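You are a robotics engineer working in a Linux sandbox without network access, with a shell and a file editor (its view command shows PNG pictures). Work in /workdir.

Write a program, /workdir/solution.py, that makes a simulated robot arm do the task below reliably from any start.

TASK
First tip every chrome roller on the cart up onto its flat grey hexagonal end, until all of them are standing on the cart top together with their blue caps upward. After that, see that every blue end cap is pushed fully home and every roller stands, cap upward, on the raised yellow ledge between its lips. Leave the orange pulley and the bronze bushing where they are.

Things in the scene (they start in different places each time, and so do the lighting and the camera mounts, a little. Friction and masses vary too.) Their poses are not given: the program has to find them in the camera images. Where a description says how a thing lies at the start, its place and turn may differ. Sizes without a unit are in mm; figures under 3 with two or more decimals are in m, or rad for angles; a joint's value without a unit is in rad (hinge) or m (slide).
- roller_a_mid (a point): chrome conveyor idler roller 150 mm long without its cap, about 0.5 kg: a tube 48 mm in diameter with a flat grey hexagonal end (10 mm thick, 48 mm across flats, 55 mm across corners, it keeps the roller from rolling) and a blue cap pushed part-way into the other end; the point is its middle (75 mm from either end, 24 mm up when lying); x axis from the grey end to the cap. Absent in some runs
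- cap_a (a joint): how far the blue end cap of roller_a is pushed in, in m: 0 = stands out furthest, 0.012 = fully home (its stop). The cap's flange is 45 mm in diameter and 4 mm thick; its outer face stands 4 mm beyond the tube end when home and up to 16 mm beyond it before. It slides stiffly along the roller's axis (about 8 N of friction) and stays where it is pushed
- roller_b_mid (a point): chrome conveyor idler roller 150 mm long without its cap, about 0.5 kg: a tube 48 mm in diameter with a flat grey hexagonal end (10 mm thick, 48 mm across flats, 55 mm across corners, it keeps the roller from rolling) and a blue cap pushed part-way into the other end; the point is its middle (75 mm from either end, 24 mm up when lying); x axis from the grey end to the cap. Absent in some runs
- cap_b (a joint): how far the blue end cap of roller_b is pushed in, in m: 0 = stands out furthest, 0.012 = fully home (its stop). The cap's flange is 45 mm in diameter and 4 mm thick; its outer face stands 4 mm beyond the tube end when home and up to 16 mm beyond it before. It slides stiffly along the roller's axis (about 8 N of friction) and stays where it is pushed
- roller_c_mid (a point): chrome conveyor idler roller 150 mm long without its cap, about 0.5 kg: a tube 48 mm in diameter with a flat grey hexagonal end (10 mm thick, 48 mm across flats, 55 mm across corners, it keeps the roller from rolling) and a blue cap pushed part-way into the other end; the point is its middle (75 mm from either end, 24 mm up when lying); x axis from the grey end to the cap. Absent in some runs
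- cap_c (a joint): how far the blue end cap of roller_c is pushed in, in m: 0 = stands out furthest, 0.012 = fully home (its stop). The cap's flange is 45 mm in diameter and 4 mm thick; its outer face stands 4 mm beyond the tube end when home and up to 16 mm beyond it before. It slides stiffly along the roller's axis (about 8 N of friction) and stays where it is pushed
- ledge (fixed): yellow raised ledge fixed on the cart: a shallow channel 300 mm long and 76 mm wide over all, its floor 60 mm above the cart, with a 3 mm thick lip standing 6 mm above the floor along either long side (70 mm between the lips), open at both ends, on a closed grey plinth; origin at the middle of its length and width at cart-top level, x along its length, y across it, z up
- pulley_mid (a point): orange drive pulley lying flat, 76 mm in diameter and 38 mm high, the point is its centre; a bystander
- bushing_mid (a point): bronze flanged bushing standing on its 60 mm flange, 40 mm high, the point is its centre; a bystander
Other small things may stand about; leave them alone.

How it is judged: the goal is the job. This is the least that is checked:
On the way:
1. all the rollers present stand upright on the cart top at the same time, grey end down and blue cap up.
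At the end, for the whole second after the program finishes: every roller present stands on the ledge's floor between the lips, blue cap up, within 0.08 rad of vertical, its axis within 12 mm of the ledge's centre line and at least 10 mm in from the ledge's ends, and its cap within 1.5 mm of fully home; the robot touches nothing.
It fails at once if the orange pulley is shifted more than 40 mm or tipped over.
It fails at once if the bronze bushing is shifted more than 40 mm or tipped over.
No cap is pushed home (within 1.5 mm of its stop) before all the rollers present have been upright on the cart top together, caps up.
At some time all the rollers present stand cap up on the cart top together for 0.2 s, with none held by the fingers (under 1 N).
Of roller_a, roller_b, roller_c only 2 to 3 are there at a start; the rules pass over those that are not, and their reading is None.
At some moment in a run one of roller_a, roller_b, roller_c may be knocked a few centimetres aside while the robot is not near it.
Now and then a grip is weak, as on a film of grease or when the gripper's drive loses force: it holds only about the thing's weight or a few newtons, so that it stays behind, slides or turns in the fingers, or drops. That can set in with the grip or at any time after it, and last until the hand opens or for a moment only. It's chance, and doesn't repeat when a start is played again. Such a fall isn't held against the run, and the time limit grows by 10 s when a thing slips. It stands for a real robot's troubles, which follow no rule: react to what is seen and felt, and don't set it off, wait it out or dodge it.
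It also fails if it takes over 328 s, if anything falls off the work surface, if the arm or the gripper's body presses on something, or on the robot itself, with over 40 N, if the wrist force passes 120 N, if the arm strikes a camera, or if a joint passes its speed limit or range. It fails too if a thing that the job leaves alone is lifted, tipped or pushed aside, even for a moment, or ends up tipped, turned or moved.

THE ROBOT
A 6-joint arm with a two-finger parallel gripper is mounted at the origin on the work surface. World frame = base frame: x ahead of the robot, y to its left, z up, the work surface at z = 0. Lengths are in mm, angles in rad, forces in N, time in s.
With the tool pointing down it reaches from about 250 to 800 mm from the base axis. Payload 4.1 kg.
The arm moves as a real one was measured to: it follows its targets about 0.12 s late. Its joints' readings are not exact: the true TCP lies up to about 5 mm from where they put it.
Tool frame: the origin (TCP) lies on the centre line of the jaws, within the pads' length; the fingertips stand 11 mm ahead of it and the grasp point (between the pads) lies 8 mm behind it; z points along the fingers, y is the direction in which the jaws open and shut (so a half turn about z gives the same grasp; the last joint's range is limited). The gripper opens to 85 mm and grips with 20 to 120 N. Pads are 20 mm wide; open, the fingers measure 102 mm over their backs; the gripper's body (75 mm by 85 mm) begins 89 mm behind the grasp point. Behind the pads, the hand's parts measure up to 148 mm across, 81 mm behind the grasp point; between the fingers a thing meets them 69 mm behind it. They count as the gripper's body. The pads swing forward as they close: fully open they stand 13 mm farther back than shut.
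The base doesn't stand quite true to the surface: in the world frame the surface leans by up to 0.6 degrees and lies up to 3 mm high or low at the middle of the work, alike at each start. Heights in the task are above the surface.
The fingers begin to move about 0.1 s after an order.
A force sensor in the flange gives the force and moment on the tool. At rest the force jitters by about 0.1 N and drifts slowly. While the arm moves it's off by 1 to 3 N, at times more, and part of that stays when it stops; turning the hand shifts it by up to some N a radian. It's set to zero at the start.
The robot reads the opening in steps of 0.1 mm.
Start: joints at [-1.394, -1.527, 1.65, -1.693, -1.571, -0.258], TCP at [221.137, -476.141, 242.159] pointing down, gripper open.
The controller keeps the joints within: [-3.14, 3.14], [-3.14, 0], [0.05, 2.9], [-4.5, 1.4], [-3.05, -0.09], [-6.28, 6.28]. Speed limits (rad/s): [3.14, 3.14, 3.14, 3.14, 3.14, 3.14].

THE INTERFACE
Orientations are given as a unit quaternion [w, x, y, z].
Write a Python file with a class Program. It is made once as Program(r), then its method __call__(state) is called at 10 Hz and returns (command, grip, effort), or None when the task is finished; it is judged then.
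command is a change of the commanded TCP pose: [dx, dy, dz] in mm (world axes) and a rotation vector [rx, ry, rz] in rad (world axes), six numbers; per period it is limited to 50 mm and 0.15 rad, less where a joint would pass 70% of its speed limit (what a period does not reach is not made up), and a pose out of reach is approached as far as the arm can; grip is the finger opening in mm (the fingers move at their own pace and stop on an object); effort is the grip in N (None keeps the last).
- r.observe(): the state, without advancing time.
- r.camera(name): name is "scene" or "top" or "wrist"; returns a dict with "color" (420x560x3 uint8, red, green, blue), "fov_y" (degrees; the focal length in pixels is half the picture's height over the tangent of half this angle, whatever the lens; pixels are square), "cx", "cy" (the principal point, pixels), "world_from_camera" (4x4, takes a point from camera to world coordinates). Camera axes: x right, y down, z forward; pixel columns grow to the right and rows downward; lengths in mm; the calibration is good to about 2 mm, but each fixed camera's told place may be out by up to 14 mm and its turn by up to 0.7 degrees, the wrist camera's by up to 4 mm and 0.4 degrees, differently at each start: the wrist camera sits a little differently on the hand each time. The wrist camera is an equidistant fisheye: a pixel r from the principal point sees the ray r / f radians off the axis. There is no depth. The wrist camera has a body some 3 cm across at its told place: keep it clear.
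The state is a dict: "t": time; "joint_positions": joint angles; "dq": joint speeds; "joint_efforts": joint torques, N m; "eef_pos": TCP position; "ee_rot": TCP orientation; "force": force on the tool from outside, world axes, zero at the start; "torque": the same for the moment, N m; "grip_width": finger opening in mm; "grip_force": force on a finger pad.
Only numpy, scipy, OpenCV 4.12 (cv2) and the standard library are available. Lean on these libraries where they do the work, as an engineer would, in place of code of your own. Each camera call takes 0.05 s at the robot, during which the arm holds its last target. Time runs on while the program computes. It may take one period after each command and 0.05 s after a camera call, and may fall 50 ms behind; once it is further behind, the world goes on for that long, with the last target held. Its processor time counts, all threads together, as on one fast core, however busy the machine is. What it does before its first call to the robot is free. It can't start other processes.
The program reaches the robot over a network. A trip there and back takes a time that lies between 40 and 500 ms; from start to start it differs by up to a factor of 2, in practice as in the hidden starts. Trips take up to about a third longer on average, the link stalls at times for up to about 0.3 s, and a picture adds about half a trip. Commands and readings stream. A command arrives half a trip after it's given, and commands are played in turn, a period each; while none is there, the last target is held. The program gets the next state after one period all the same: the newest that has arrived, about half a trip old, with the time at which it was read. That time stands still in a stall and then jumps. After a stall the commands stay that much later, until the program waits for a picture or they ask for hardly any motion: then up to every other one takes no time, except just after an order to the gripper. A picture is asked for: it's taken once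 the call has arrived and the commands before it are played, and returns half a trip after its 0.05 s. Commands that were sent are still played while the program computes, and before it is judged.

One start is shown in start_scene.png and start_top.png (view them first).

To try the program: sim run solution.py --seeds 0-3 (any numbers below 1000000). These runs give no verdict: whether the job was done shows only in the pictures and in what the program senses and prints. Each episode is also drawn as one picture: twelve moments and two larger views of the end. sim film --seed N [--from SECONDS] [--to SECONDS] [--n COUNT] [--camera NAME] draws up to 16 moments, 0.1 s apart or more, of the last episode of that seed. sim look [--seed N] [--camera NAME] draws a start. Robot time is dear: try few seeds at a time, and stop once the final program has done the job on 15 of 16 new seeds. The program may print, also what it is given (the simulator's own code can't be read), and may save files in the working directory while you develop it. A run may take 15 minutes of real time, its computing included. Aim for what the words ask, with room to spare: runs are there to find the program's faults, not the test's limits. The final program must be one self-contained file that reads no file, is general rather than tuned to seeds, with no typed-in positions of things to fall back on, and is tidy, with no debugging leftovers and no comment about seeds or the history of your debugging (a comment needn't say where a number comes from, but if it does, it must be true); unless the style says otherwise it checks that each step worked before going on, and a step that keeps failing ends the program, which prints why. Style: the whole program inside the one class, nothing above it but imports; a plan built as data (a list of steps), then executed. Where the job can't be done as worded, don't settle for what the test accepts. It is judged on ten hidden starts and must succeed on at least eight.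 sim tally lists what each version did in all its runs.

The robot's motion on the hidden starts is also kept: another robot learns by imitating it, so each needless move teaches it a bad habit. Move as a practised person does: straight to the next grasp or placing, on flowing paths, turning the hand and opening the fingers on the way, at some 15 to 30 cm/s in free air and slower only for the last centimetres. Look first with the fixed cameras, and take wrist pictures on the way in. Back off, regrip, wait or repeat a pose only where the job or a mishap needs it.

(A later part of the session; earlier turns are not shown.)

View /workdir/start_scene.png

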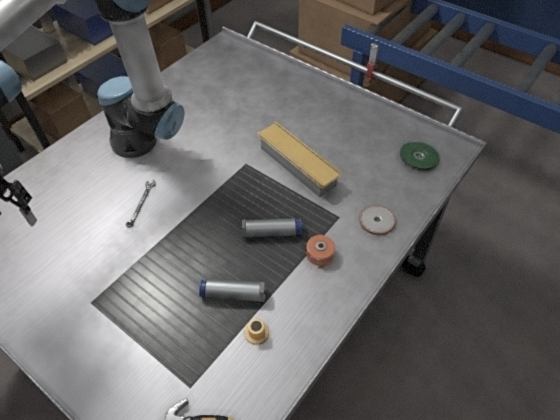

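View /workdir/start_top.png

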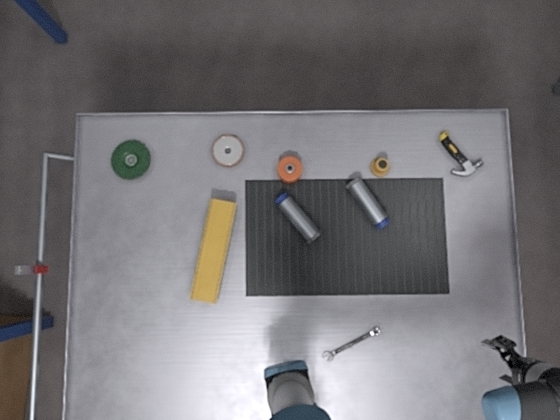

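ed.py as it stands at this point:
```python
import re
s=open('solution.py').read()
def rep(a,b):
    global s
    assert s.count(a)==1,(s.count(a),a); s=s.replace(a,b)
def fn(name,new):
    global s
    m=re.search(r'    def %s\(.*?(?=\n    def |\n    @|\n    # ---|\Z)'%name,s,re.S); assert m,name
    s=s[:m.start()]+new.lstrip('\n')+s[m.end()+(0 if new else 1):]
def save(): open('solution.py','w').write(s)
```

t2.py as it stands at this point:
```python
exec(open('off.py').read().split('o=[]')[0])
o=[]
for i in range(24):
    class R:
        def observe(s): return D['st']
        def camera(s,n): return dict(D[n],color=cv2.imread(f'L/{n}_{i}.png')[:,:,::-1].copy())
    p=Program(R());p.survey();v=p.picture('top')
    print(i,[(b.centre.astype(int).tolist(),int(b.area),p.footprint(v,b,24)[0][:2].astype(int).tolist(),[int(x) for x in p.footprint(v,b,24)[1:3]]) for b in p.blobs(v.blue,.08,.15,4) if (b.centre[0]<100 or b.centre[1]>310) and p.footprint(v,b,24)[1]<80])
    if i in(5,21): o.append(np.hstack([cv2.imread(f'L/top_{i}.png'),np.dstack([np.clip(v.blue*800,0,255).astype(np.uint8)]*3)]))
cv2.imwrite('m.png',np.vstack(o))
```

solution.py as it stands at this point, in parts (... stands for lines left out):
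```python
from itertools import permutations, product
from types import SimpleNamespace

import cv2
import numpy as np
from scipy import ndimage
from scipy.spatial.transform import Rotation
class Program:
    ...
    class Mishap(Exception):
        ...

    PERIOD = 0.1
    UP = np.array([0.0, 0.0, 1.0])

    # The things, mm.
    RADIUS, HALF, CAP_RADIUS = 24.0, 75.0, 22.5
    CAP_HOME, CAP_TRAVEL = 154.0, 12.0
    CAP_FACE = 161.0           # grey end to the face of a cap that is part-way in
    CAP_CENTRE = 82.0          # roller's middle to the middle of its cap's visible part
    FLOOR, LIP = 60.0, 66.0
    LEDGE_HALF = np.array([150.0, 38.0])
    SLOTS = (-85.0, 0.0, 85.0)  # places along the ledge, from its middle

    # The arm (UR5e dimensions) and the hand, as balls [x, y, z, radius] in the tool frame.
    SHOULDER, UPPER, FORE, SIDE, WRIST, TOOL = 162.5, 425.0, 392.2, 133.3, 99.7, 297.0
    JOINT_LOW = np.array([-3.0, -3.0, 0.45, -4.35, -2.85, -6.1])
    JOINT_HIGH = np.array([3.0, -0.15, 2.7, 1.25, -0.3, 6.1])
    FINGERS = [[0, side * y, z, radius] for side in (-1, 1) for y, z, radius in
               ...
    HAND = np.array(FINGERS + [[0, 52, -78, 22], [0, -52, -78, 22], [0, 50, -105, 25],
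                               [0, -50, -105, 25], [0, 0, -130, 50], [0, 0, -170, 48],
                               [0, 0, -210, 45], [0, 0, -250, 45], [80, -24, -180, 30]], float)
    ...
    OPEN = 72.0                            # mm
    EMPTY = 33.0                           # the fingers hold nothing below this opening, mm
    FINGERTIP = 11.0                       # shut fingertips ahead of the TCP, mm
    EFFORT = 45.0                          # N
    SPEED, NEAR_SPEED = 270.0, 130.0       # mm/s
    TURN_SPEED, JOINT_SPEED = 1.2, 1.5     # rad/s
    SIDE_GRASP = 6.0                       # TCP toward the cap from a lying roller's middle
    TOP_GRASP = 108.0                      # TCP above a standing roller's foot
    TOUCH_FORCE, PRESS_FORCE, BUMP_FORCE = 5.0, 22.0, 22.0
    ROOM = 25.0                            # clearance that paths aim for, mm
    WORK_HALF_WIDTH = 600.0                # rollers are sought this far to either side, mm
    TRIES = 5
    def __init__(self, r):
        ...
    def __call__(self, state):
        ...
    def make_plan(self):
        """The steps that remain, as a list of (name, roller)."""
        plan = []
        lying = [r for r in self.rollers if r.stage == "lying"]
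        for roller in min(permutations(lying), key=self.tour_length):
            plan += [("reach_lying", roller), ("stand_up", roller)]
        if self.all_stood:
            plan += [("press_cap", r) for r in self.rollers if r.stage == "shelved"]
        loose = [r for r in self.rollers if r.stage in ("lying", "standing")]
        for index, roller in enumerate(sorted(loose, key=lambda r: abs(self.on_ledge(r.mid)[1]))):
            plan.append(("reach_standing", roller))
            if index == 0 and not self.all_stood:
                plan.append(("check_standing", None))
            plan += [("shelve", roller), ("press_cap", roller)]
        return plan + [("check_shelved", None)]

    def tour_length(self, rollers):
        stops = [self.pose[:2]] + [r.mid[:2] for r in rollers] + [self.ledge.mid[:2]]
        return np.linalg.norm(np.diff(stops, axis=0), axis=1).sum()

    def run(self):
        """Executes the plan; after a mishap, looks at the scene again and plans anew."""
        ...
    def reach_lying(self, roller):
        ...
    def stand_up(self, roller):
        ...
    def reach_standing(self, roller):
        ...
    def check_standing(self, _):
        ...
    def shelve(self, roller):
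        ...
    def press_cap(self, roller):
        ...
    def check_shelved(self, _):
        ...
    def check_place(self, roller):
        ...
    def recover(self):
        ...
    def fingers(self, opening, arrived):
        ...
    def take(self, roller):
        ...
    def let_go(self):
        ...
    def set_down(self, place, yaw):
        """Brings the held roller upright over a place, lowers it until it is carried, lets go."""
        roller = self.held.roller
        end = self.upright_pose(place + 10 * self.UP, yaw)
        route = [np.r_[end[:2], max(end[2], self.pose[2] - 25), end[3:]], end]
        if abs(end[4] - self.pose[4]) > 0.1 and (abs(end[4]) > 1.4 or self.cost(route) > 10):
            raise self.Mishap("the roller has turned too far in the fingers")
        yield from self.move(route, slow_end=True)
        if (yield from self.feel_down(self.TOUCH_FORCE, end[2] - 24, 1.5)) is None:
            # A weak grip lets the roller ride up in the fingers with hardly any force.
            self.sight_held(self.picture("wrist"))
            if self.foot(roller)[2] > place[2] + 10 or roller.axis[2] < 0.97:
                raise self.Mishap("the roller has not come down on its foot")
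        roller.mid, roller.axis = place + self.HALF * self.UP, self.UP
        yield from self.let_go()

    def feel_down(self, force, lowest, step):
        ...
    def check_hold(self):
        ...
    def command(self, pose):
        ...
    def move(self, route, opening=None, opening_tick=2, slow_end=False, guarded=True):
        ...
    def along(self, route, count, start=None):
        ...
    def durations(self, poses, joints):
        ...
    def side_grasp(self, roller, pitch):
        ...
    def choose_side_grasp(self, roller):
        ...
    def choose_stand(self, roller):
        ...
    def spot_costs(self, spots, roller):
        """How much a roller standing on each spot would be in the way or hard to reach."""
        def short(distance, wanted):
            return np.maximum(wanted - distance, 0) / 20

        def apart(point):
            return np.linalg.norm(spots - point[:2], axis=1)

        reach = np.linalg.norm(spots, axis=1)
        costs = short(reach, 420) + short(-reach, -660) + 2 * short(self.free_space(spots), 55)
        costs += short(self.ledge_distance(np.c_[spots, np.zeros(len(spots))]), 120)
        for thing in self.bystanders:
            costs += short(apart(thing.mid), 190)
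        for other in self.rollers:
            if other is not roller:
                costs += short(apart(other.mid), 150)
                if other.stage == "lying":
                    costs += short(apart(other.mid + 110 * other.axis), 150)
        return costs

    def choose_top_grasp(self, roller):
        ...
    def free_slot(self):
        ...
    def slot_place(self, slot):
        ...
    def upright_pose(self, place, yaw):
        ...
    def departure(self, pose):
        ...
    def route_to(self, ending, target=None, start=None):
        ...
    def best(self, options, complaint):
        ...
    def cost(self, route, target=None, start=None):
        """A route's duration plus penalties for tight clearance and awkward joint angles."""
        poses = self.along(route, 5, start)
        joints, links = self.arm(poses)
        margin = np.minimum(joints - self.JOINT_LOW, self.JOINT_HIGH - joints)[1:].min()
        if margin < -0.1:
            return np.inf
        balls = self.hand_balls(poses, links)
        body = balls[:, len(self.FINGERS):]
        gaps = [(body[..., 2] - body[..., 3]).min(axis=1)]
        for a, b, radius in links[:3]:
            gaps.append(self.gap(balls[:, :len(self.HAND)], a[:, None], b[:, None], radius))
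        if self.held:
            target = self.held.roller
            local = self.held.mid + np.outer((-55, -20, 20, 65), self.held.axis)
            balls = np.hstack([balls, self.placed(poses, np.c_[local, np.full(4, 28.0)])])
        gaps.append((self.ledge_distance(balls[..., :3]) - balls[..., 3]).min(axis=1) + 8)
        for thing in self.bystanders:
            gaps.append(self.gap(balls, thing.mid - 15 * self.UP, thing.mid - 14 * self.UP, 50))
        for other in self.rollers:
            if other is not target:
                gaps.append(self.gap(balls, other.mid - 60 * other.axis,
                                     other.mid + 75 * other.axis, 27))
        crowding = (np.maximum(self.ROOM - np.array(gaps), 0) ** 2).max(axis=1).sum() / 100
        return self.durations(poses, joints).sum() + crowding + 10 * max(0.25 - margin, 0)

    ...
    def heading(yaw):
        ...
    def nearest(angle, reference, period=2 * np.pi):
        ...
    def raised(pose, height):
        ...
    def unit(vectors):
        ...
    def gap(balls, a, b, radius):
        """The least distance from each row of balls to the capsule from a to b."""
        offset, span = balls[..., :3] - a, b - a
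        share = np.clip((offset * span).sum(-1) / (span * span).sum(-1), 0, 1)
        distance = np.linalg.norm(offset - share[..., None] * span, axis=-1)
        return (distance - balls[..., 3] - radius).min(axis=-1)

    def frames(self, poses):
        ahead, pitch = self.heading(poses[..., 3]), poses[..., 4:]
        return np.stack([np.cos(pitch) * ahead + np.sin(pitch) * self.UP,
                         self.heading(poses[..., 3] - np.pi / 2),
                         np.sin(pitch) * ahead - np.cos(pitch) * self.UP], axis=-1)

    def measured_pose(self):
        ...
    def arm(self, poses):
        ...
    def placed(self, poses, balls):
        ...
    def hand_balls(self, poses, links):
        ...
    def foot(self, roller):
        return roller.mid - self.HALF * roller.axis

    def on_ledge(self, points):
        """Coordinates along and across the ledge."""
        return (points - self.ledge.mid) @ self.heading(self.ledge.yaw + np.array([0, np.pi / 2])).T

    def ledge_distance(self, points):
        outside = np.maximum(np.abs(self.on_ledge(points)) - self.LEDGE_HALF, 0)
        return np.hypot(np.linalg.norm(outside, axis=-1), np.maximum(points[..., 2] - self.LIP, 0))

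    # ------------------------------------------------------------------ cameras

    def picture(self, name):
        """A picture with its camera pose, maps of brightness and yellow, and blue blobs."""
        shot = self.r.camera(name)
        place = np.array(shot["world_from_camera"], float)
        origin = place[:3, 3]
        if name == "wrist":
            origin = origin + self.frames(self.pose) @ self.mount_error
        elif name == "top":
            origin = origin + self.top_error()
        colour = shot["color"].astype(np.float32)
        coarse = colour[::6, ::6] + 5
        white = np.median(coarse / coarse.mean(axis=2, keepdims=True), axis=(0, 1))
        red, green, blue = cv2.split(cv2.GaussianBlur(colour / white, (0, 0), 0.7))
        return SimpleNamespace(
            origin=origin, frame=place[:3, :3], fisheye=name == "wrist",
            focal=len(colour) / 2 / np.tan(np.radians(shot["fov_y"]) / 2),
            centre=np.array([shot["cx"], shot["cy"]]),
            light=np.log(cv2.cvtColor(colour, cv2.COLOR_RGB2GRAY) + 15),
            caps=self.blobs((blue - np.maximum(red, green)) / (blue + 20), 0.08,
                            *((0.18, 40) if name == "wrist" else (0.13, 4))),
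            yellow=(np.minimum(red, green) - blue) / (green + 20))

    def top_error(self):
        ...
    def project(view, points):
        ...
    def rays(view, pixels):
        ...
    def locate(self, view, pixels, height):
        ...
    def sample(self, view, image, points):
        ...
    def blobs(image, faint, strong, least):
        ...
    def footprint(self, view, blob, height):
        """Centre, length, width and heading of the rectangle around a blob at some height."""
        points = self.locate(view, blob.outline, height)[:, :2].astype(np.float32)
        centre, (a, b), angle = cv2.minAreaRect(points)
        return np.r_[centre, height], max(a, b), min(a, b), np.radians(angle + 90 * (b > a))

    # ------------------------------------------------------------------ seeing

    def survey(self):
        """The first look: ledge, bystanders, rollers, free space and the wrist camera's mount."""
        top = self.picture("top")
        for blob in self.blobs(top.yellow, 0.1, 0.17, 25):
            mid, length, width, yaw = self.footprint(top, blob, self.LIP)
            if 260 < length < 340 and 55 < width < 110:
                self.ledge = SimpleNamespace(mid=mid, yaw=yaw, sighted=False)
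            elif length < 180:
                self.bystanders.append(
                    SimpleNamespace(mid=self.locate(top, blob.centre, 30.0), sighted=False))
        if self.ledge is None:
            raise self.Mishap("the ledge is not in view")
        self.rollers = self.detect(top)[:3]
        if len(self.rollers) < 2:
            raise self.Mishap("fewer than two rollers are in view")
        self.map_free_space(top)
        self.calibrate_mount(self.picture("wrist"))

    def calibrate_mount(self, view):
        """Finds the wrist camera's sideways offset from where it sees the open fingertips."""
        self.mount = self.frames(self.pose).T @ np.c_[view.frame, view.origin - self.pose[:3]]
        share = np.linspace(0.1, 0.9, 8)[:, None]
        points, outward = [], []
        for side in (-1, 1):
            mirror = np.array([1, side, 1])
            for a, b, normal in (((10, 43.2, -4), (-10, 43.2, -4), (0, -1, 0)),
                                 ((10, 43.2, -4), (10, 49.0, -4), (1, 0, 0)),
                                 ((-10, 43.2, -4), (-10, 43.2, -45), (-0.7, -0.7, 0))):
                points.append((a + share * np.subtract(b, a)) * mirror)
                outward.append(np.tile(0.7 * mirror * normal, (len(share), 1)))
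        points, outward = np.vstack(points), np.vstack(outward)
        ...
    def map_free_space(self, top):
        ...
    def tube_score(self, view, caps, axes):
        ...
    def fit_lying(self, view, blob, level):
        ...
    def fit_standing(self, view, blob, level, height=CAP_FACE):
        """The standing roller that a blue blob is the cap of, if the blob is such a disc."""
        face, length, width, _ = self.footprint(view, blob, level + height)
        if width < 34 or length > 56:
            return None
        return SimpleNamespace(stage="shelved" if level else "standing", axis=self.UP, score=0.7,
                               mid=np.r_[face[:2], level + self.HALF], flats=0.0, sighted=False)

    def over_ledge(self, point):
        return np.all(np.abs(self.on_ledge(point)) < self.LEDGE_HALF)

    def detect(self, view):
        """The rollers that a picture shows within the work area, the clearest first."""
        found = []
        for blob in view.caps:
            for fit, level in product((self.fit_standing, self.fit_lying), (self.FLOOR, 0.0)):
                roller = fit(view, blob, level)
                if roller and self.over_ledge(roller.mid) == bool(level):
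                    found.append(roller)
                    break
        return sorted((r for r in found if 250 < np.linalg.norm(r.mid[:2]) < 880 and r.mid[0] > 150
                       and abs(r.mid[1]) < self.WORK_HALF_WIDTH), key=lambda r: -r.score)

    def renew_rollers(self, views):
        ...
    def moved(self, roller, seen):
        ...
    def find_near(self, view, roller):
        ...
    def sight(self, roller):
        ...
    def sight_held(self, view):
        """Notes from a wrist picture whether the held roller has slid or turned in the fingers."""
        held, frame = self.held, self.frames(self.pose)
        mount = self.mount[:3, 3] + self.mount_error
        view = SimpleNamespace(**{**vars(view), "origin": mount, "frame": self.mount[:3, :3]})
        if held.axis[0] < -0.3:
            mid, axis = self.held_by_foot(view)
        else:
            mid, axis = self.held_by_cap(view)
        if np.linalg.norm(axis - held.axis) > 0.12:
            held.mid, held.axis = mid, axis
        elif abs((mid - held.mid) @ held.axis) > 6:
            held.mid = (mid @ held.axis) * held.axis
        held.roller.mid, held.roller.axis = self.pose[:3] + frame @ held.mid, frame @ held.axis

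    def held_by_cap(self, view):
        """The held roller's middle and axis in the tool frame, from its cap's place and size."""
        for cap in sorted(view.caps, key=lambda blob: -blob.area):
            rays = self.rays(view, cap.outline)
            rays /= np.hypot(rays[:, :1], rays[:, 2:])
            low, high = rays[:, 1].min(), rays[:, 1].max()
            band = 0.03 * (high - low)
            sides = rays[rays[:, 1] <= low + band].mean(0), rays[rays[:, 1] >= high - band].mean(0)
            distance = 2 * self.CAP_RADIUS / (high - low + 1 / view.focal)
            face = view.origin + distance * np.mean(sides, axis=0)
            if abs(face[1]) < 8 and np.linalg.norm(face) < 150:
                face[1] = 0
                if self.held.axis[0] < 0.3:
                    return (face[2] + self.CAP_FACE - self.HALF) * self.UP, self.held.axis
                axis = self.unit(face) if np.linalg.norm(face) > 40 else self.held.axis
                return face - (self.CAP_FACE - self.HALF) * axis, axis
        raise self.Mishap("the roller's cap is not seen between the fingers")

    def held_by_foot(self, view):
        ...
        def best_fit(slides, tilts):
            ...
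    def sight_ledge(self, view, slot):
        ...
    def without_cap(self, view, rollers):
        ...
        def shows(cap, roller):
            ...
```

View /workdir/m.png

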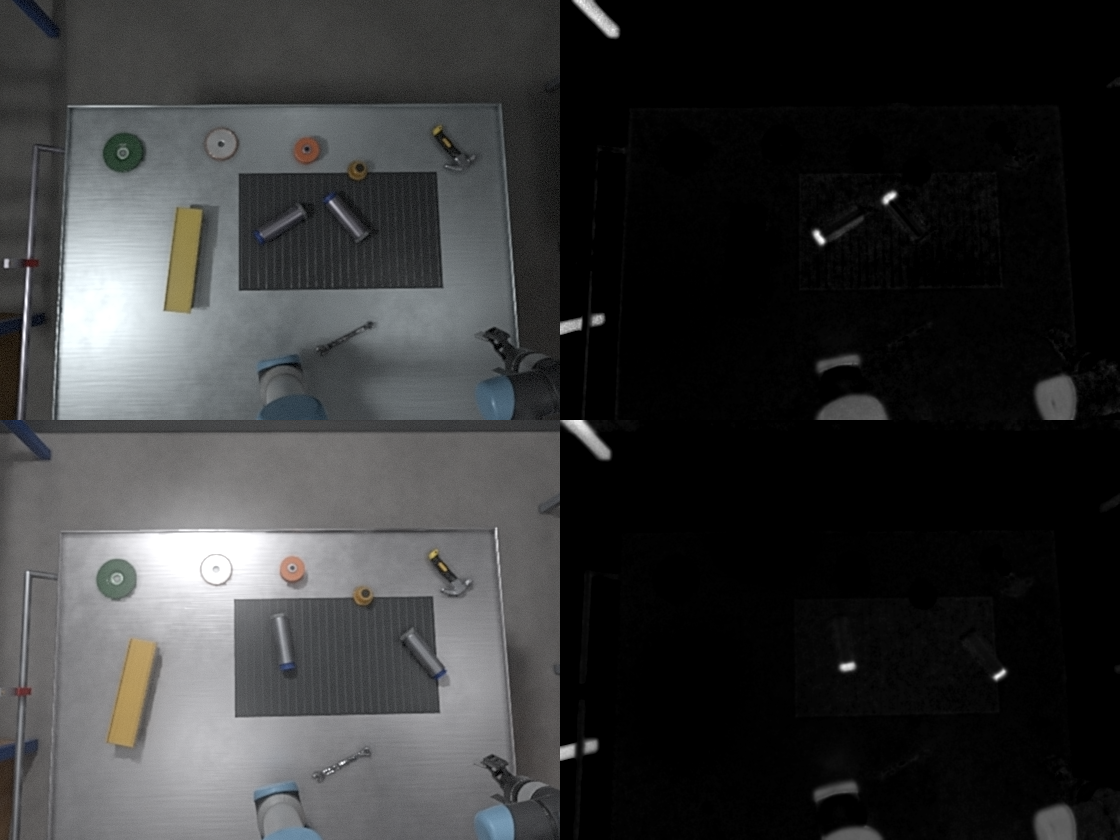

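```bash
cd /workdir; cat > t2.py <<'E'
exec(open('off.py').read().split('o=[]')[0])
o=[]
for i in range(60):
    class R:
        def observe(s): return D['st']
        def camera(s,n): return dict(D[n],color=cv2.imread(f'L/{n}_{i}.png')[:,:,::-1].copy())
    p=Program(R());v=p.picture('top');b=max(p.blobs(v.yellow,.1,.17,25),key=lambda b:b.area);f=p.footprint(v,b,66)
    print(i,int(f[1]),int(f[2]),round(float(v.yellow[int(b.centre[1]),int(b.centre[0])]),2),end=' | ')
    if i in(27,40) or f[1]<280: o.append(np.hstack([cv2.imread(f'L/top_{i}.png'),np.dstack([np.clip(v.yellow*500,0,255).astype(np.uint8)]*3)]))
cv2.imwrite('m.png',np.vstack(o))
E
python3 t2.py
```

View /workdir/m.png

```text
0 298 79 0.4 | 1 294 81 0.4 | 2 292 78 0.3 | 3 292 77 0.35 | 4 292 76 0.39 | 5 296 80 0.36 | 6 296 76 0.37 | 7 294 77 0.39 | 8 1394 38 0.23 | 9 291 77 0.35 | 10 293 79 0.39 | 11 291 77 0.39 | 12 295 77 0.4 | 13 290 75 0.25 | 14 298 76 0.38 | 15 293 78 0.36 | 16 291 76 0.41 | 17 295 80 0.35 | 18 294 77 0.41 | 19 292 76 0.35 | 20 296 76 0.4 | 21 300 80 0.34 | 22 296 78 0.37 | 23 292 76 0.38 | 24 288 75 0.36 | 25 290 77 0.29 | 26 1319 35 0.2 | 27 1470 35 0.25 | 28 290 76 0.38 | 29 292 77 0.35 | 30 296 76 0.34 | 31 295 78 0.42 | 32 292 78 0.25 | 33 299 79 0.42 | 34 291 75 0.34 | 35 298 76 0.35 | 36 299 77 0.34 | 37 294 78 0.24 | 38 296 77 0.33 | 39 290 76 0.37 | 40 210 78 0.18 | 41 298 77 0.38 | 42 300 80 0.3 | 43 298 79 0.39 | 44 293 78 0.37 | 45 297 79 0.39 | 46 293 77 0.38 | 47 296 77 0.36 | 48 297 78 0.34 | 49 291 76 0.36 | 50 301 77 0.37 | 51 295 80 0.41 | 52 296 78 0.41 | 53 294 75 0.38 | 54 296 77 0.38 | 55 290 78 0.4 | 56 291 77 0.4 | 57 295 80 0.41 | 58 292 74 0.35 | 59 301 82 0.39 |
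```

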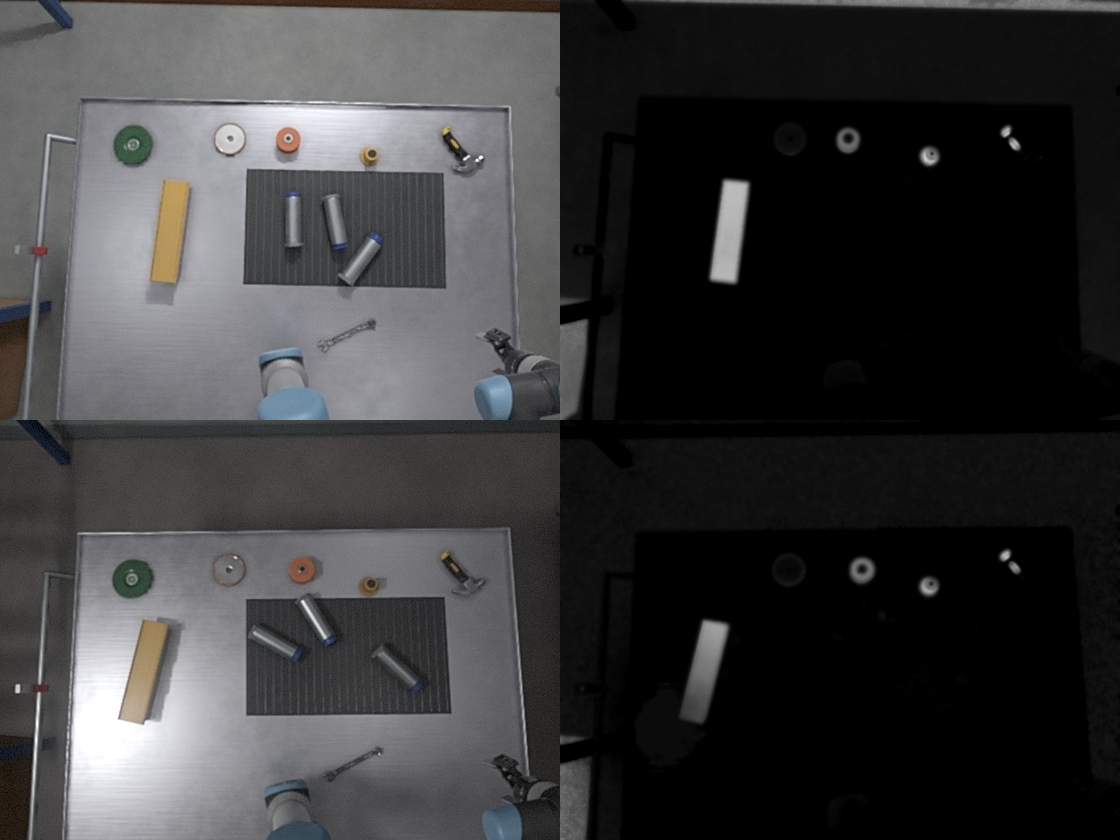

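```bash
cd /workdir; cat > e2.py <<'E'
from ed import *
fn("survey",'''
    def survey(self):
        """The first look: ledge, bystanders, rollers, free space and the wrist camera's mount."""
        top = self.picture("top")
        self.ledge = self.find_ledge(top) or self.find_ledge(self.picture("scene"))
        if not self.ledge:
            raise self.Mishap("the ledge is not in view")
        for blob in self.blobs(top.yellow, 0.1, 0.15, 25):
            mid, length, _, _ = self.footprint(top, blob, 30.0)
            if length < 130 and not self.over_ledge(mid):
                self.bystanders.append(SimpleNamespace(mid=mid, sighted=False))
        self.rollers = self.detect(top)[:3]
        if len(self.rollers) < 2:
            raise self.Mishap("fewer than two rollers are in view")
        self.map_free_space(top)
        self.calibrate_mount(self.picture("wrist"))

    def find_ledge(self, view):
        """The yellow patch of the ledge's size; paler yellows are let in where glare cuts it up."""
        for level in (0.2, 0.15, 0.11, 0.08, 0.06):
            for blob in self.blobs(1.0 * (view.yellow > level), 0.5, 0.5, 500):
                mid, length, width, yaw = self.footprint(view, blob, self.LIP)
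                if abs(length - 300) < 18 and abs(width - 78) < 14 and self.in_work_area(mid):
                    return SimpleNamespace(mid=mid, yaw=yaw, sighted=False)
        return None
''')
rep("""        return sorted((r for r in found if 250 < np.linalg.norm(r.mid[:2]) < 880 and r.mid[0] > 150
                       and abs(r.mid[1]) < self.WORK_HALF_WIDTH), key=lambda r: -r.score)
""","""        return sorted((r for r in found if self.in_work_area(r.mid)), key=lambda r: -r.score)
""")
fn("over_ledge","")
rep("    def ledge_distance(","""    def over_ledge(self, point):
        return np.all(np.abs(self.on_ledge(point)) < self.LEDGE_HALF)

    def in_work_area(self, point):
        return (250 < np.linalg.norm(point[:2]) < 880 and point[0] > 150
                and abs(point[1]) < self.WORK_HALF_WIDTH)

    def ledge_distance(""")
rep("yellow=(np.minimum(red, green) - blue) / (green + 20))","yellow=(red + green - 2 * blue) / (red + green + 40))")
fn("tour_length",'''
    def order_cost(self, rollers):
        """The length of the tour, plus a penalty where a later roller crowds the fingers."""
        stops = [self.pose[:2]] + [r.mid[:2] for r in rollers] + [self.ledge.mid[:2]]
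        cost = np.linalg.norm(np.diff(stops, axis=0), axis=1).sum()
        for first, later in combinations(rollers, 2):
            fingers = self.placed(self.side_grasp(first, 0.7)[-1][None], np.array(self.FINGERS))
            cost += 30 * max(15 - self.roller_gap(fingers, later)[0], 0)
        return cost
''')
rep("key=self.tour_length","key=self.order_cost")
rep("import permutations,","import combinations, permutations,")
rep("""        for other in self.rollers:
            if other is not target:
                gaps.append(self.gap(balls, other.mid - 60 * other.axis,
                                     other.mid + 75 * other.axis, 27))
        crowding = (np.maximum(self.ROOM - np.array(gaps), 0) ** 2).max(axis=1).sum() / 100
""","""        gaps += [self.roller_gap(balls, other) for other in self.rollers if other is not target]
        lack = np.maximum(self.ROOM - np.array(gaps), 0) ** 2
        lack[:, :5] -= lack[:, :1]          # the first leg may be as tight as it begins
        crowding = lack.max(axis=1).sum() / 100
""")
rep("    def frames(self","""    def roller_gap(self, balls, roller):
        return self.gap(balls, roller.mid - 60 * roller.axis, roller.mid + 75 * roller.axis, 27)

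    def frames(self""")
rep("CAP_FACE = 161.0","CAP_FACE = 163.0")
rep("(high - low + 1 / view.focal)","(high - low - 2 / view.focal)  # blue bleeds")
rep("        elif abs((mid - held.mid) @ held.axis) > 6:","        elif not -3 < (mid - held.mid) @ held.axis < 8:")
rep("place + 10 * self.UP","place + 12 * self.UP")
rep("end[2] - 24","end[2] - 26")
save()
E
python3 e2.py; python3 off.py | sed 's/([0-9.,]*)//g' | tail -38;  cat solution.py tail.py > dev.py; sim run dev.py --seeds 2-4
```

View /workdir/m.png

```text
23 0.16 [ 2.8 -1.5] [1.12, 1.12, 0.99] | p-0.55 c2.0 turn1.2 c1.8  | p-0.7 c2.4 turn0.0 c1.4  | p-0.7 c2.4 turn1.2 c1.8 
24 0.12 [-3.2  3.8] [0.97, 0.97, 0.94] | p0.7 c2.3 turn0.0 c1.4  | p-0.7 c2.0 turn1.2 c2.0  | p-0.7 c2.4 turn0.0 c1.4 
25 0.12 [1.5 3. ] [1.02, 0.97, 0.93] | p0.7 c2.2 turn0.0 c1.4  | p0.55 c2.3 turn1.2 c1.9  | p0.7 c2.3 turn0.0 c1.4 
26 0.12 [4.  1.8] [0.98, 0.97, 0.91] | p-0.7 c1.8 turn0.0 c1.5  | p-0.7 c2.0 turn-0.6 c1.5  | p-0.55 c2.6 turn-1.2 c1.8 
27 0.12 [-0.8 -2. ] [1.06, 1.04, 1.03] | p0.7 c2.2 turn-0.6 c1.6  | p-0.7 c1.4 turn1.2 c1.8  | p-0.7 c2.6 turn-0.6 c1.6 
28 0.12 [-2.2  2.2] [1.12, 1.03, 0.83] | p-0.7 c2.4 turn0.0 c1.4  | p-0.7 c3.9 turn0.6 c1.5  | p-0.7 c2.5 turn-0.6 c1.5 
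29 0.11 [ 2.8 -0.2] [1.07, 0.98] | p0.7 c2.3 turn-0.6 c1.8  | p-0.7 c3.0 turn0.0 c1.4 
30 0.12 [2.  0.8] [1.07, 1.02, 0.98] | p0.7 c2.3 turn0.0 c1.4  | p0.7 c2.1 turn0.0 c1.4  | p-0.7 c2.2 turn-0.6 c1.5 
31 0.12 [-1.2 -2.2] [1.07, 1.01] | p-0.7 c1.6 turn0.0 c1.4  | p0.55 c2.2 turn1.2 c1.9 
32 0.12 [0.5 1. ] [1.06, 0.95] | p-0.7 c2.8 turn0.0 c1.4  | p-0.7 c2.8 turn-0.6 c1.5 
33 0.11 [-3.5  0.8] [1.13, 0.89] | p0.7 c1.9 turn-1.2 c1.9  | p-0.7 c2.2 turn1.2 c1.8 
34 0.11 [2.8 1.8] [1.05, 1.0] | p0.7 c1.9 turn0.6 c1.5  | p-0.7 c1.5 turn0.6 c1.5 
35 0.11 [2.  0.2] [1.02, 0.86] | p-0.7 c2.4 turn0.0 c1.4  | p0.55 c2.8 turn0.6 c1.6 
36 0.12 [-1.  -0.8] [0.91, 0.84] | p-0.7 c2.1 turn0.0 c1.4  | p-0.7 c3.5 turn0.0 c1.5 
37 0.12 [0.2 1.8] [1.13, 1.11, 0.84] | p-0.7 c2.0 turn0.0 c1.4  | p-0.7 c2.3 turn0.6 c1.5  | p-0.7 c2.7 turn0.6 c1.5 
38 0.12 [ 2.5 -0.5] [0.95, 0.83] | p0.7 c1.7 turn0.6 c1.5  | p0.7 c2.3 turn0.0 c1.4 
39 0.12 [-1.5 -1.2] [1.12, 1.09, 1.09] | p-0.7 c1.9 turn0.0 c1.4  | p-0.7 c2.4 turn-1.2 c1.8  | p-0.7 c2.5 turn-1.2 c1.8 
40 0.11 [0.  3.5] [1.1, 1.03, 0.95] | p0.7 c2.3 turn0.0 c1.4  | p0.7 c2.1 turn0.0 c1.4  | p0.7 c2.2 turn0.0 c1.4 
41 0.12 [-0.2 -1. ] [0.9, 0.86] | p0.7 c2.0 turn1.2 c1.9  | p0.7 c2.6 turn-0.6 c1.7 
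42 0.13 [-0.5  2. ] [1.02, 0.99] | p0.7 c2.1 turn0.0 c1.4  | p0.7 c3.4 turn0.0 c1.4 
43 0.12 [-2.2  0.5] [0.96, 0.95] | p-0.7 c1.7 turn0.0 c1.5  | p0.7 c1.8 turn0.6 c1.5 
44 0.14 [2.2 1.8] [1.1, 0.95, 0.92] | p0.55 c2.1 turn-1.2 c1.9  | p0.7 c2.8 turn0.6 c1.5  | p0.7 c2.9 turn0.0 c1.4 
45 0.11 [2.2 0.8] [0.98, 0.79] | p0.7 c1.5 turn1.2 c1.8  | p-0.7 c2.0 turn-1.2 c1.8 
46 0.11 [-2.2  1. ] [1.06, 0.92] | p-0.7 c1.6 turn0.0 c1.4  | p-0.7 c2.2 turn0.6 c1.5 
47 0.12 [-2.  1.] [1.15, 1.05, 1.01] | p-0.7 c1.8 turn0.0 c1.4  | p0.55 c2.1 turn0.6 c1.8  | p0.7 c2.6 turn-0.6 c1.7 
48 0.12 [-3.8  3. ] [1.08, 1.05, 0.86] | p-0.7 c1.9 turn0.0 c1.4  | p-0.7 c2.5 turn-0.6 c1.6  | p0.7 c2.5 turn0.6 c1.6 
49 0.11 [-1.5 -1. ] [0.97, 0.77] | p0.7 c2.6 turn0.0 c1.4  | p-0.7 c1.8 turn0.0 c1.4 
50 0.13 [-5.   2.2] [1.14, 1.13, 1.0] | p-0.7 c1.7 turn0.6 c1.5  | p0.7 c3.3 turn1.2 c1.9  | p0.7 c2.6 turn0.0 c1.4 
51 0.17 [-1.8  2. ] [1.12, 0.88] | p-0.7 c1.7 turn0.6 c1.5  | p-0.7 c2.7 turn-1.2 c1.8 
52 0.17 [0.5 2. ] [1.13, 1.1] | p-0.7 c1.8 turn-0.6 c1.5  | p-0.55 c2.2 turn-1.2 c1.8 
53 0.19 [-1.5  1.5] [1.08, 0.98, 0.96] | p-0.7 c2.3 turn0.0 c1.4  | p-0.7 c3.1 turn0.0 c1.4  | p0.55 c2.3 turn0.0 c1.4 
54 0.18 [-0.8  3.2] [1.05, 0.94, 0.86] | p0.7 c2.2 turn0.0 c1.4  | p0.7 c3.0 turn0.0 c1.4  | p0.7 c3.2 turn0.0 c1.4 
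55 0.18 [-1.2  1.2] [1.08, 1.05, 0.84] | p0.7 c2.2 turn0.0 c1.5  | p-0.7 c1.7 turn0.0 c1.4  | p0.7 c2.7 turn0.0 c1.4 
56 0.17 [-2.8 -0.5] [1.01, 0.99] | p-0.55 c2.1 turn-0.6 c1.5  | p0.55 c2.3 turn1.2 c1.9 
57 0.18 [-0.8  0.8] [1.11, 0.98, 0.97] | p-0.7 c5.2 turn0.0 c1.5  | p0.7 c1.4 turn0.0 c1.4  | p-0.7 c1.8 turn0.0 c1.4 
58 0.16 [-1.8  2. ] [0.95, 0.9, 0.88] | p-0.7 c2.4 turn0.6 c1.5  | p-0.7 c2.4 turn0.0 c1.4  | p-0.7 c2.6 turn0.0 c1.4 
59 0.14 [-1.5  1.5] [1.06, 0.85, 0.83] | p-0.7 c1.7 turn0.0 c1.4  | p-0.7 c1.8 turn0.0 c1.4  | p0.55 c1.8 turn0.6 c1.5 
[0.1 0.8 0. ] [2.1 1.5 0. ]
seed 2: stopped at 0.29 s: the program stopped with an error, or used up its computing time (0.29 s)
  peaks (forces smoothed over 0.04 s; joint_speed as a share of its limit): {'wrist_N': 0.02, 'joint_speed': 0.0}
  printed:
    Traceback (most recent call last):
      File "/workdir/dev.py", line 949, in __call__
        s.log.append((st,s.pose.copy(),s.grip,s.effort,bool(s.held)))
                                              ^^^^^^^^
    AttributeError: 'Program' object has no attribute 'effort'
    0.0 mount [ 3.2 -0.2  0. ] ledge [486.4 415.5  66. ] [(array([ 554.8, -312.2,   24. ]), np.float32(1.02)), (array([ 488.9, -141.2,   24. ]), np.float32(0.95)), (array([541.9, 142.4,  24. ]), np.float32(0.73))]
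seed 3: stopped at 0.23 s: the program stopped with an error, or used up its computing time (0.23 s)
  peaks (forces smoothed over 0.04 s; joint_speed as a share of its limit): {'wrist_N': 0.02, 'joint_speed': 0.0}
  printed:
    Traceback (most recent call last):
      File "/workdir/dev.py", line 949, in __call__
        s.log.append((st,s.pose.copy(),s.grip,s.effort,bool(s.held)))
                                              ^^^^^^^^
    AttributeError: 'Program' object has no attribute 'effort'
    0.0 mount [0.5 0.  0. ] ledge [521.9 251.9  66. ] [(array([593.9,  59.6,  24. ]), np.float32(0.96)), (array([ 589.9, -290.5,   24. ]), np.float32(0.96)), (array([ 511.4, -184. ,   24. ]), np.float32(0.92))]
seed 4: stopped at 0.27 s: the program stopped with an error, or used up its computing time (0.27 s)
  peaks (forces smoothed over 0.04 s; joint_speed as a share of its limit): {'wrist_N': 0.02, 'joint_speed': 0.0}
  printed:
    Traceback (most recent call last):
      File "/workdir/dev.py", line 949, in __call__
        s.log.append((st,s.pose.copy(),s.grip,s.effort,bool(s.held)))
                                              ^^^^^^^^
    AttributeError: 'Program' object has no attribute 'effort'
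    0.0 mount [-1.5  1.2  0. ] ledge [455.7 441.6  66. ] [(array([ 527.4, -183.5,   24. ]), np.float32(1.05)), (array([577.9,  38.9,  24. ]), np.float32(0.95)), (array([ 469.9, -346. ,   24. ]), np.float32(0.93))]
3 run
```

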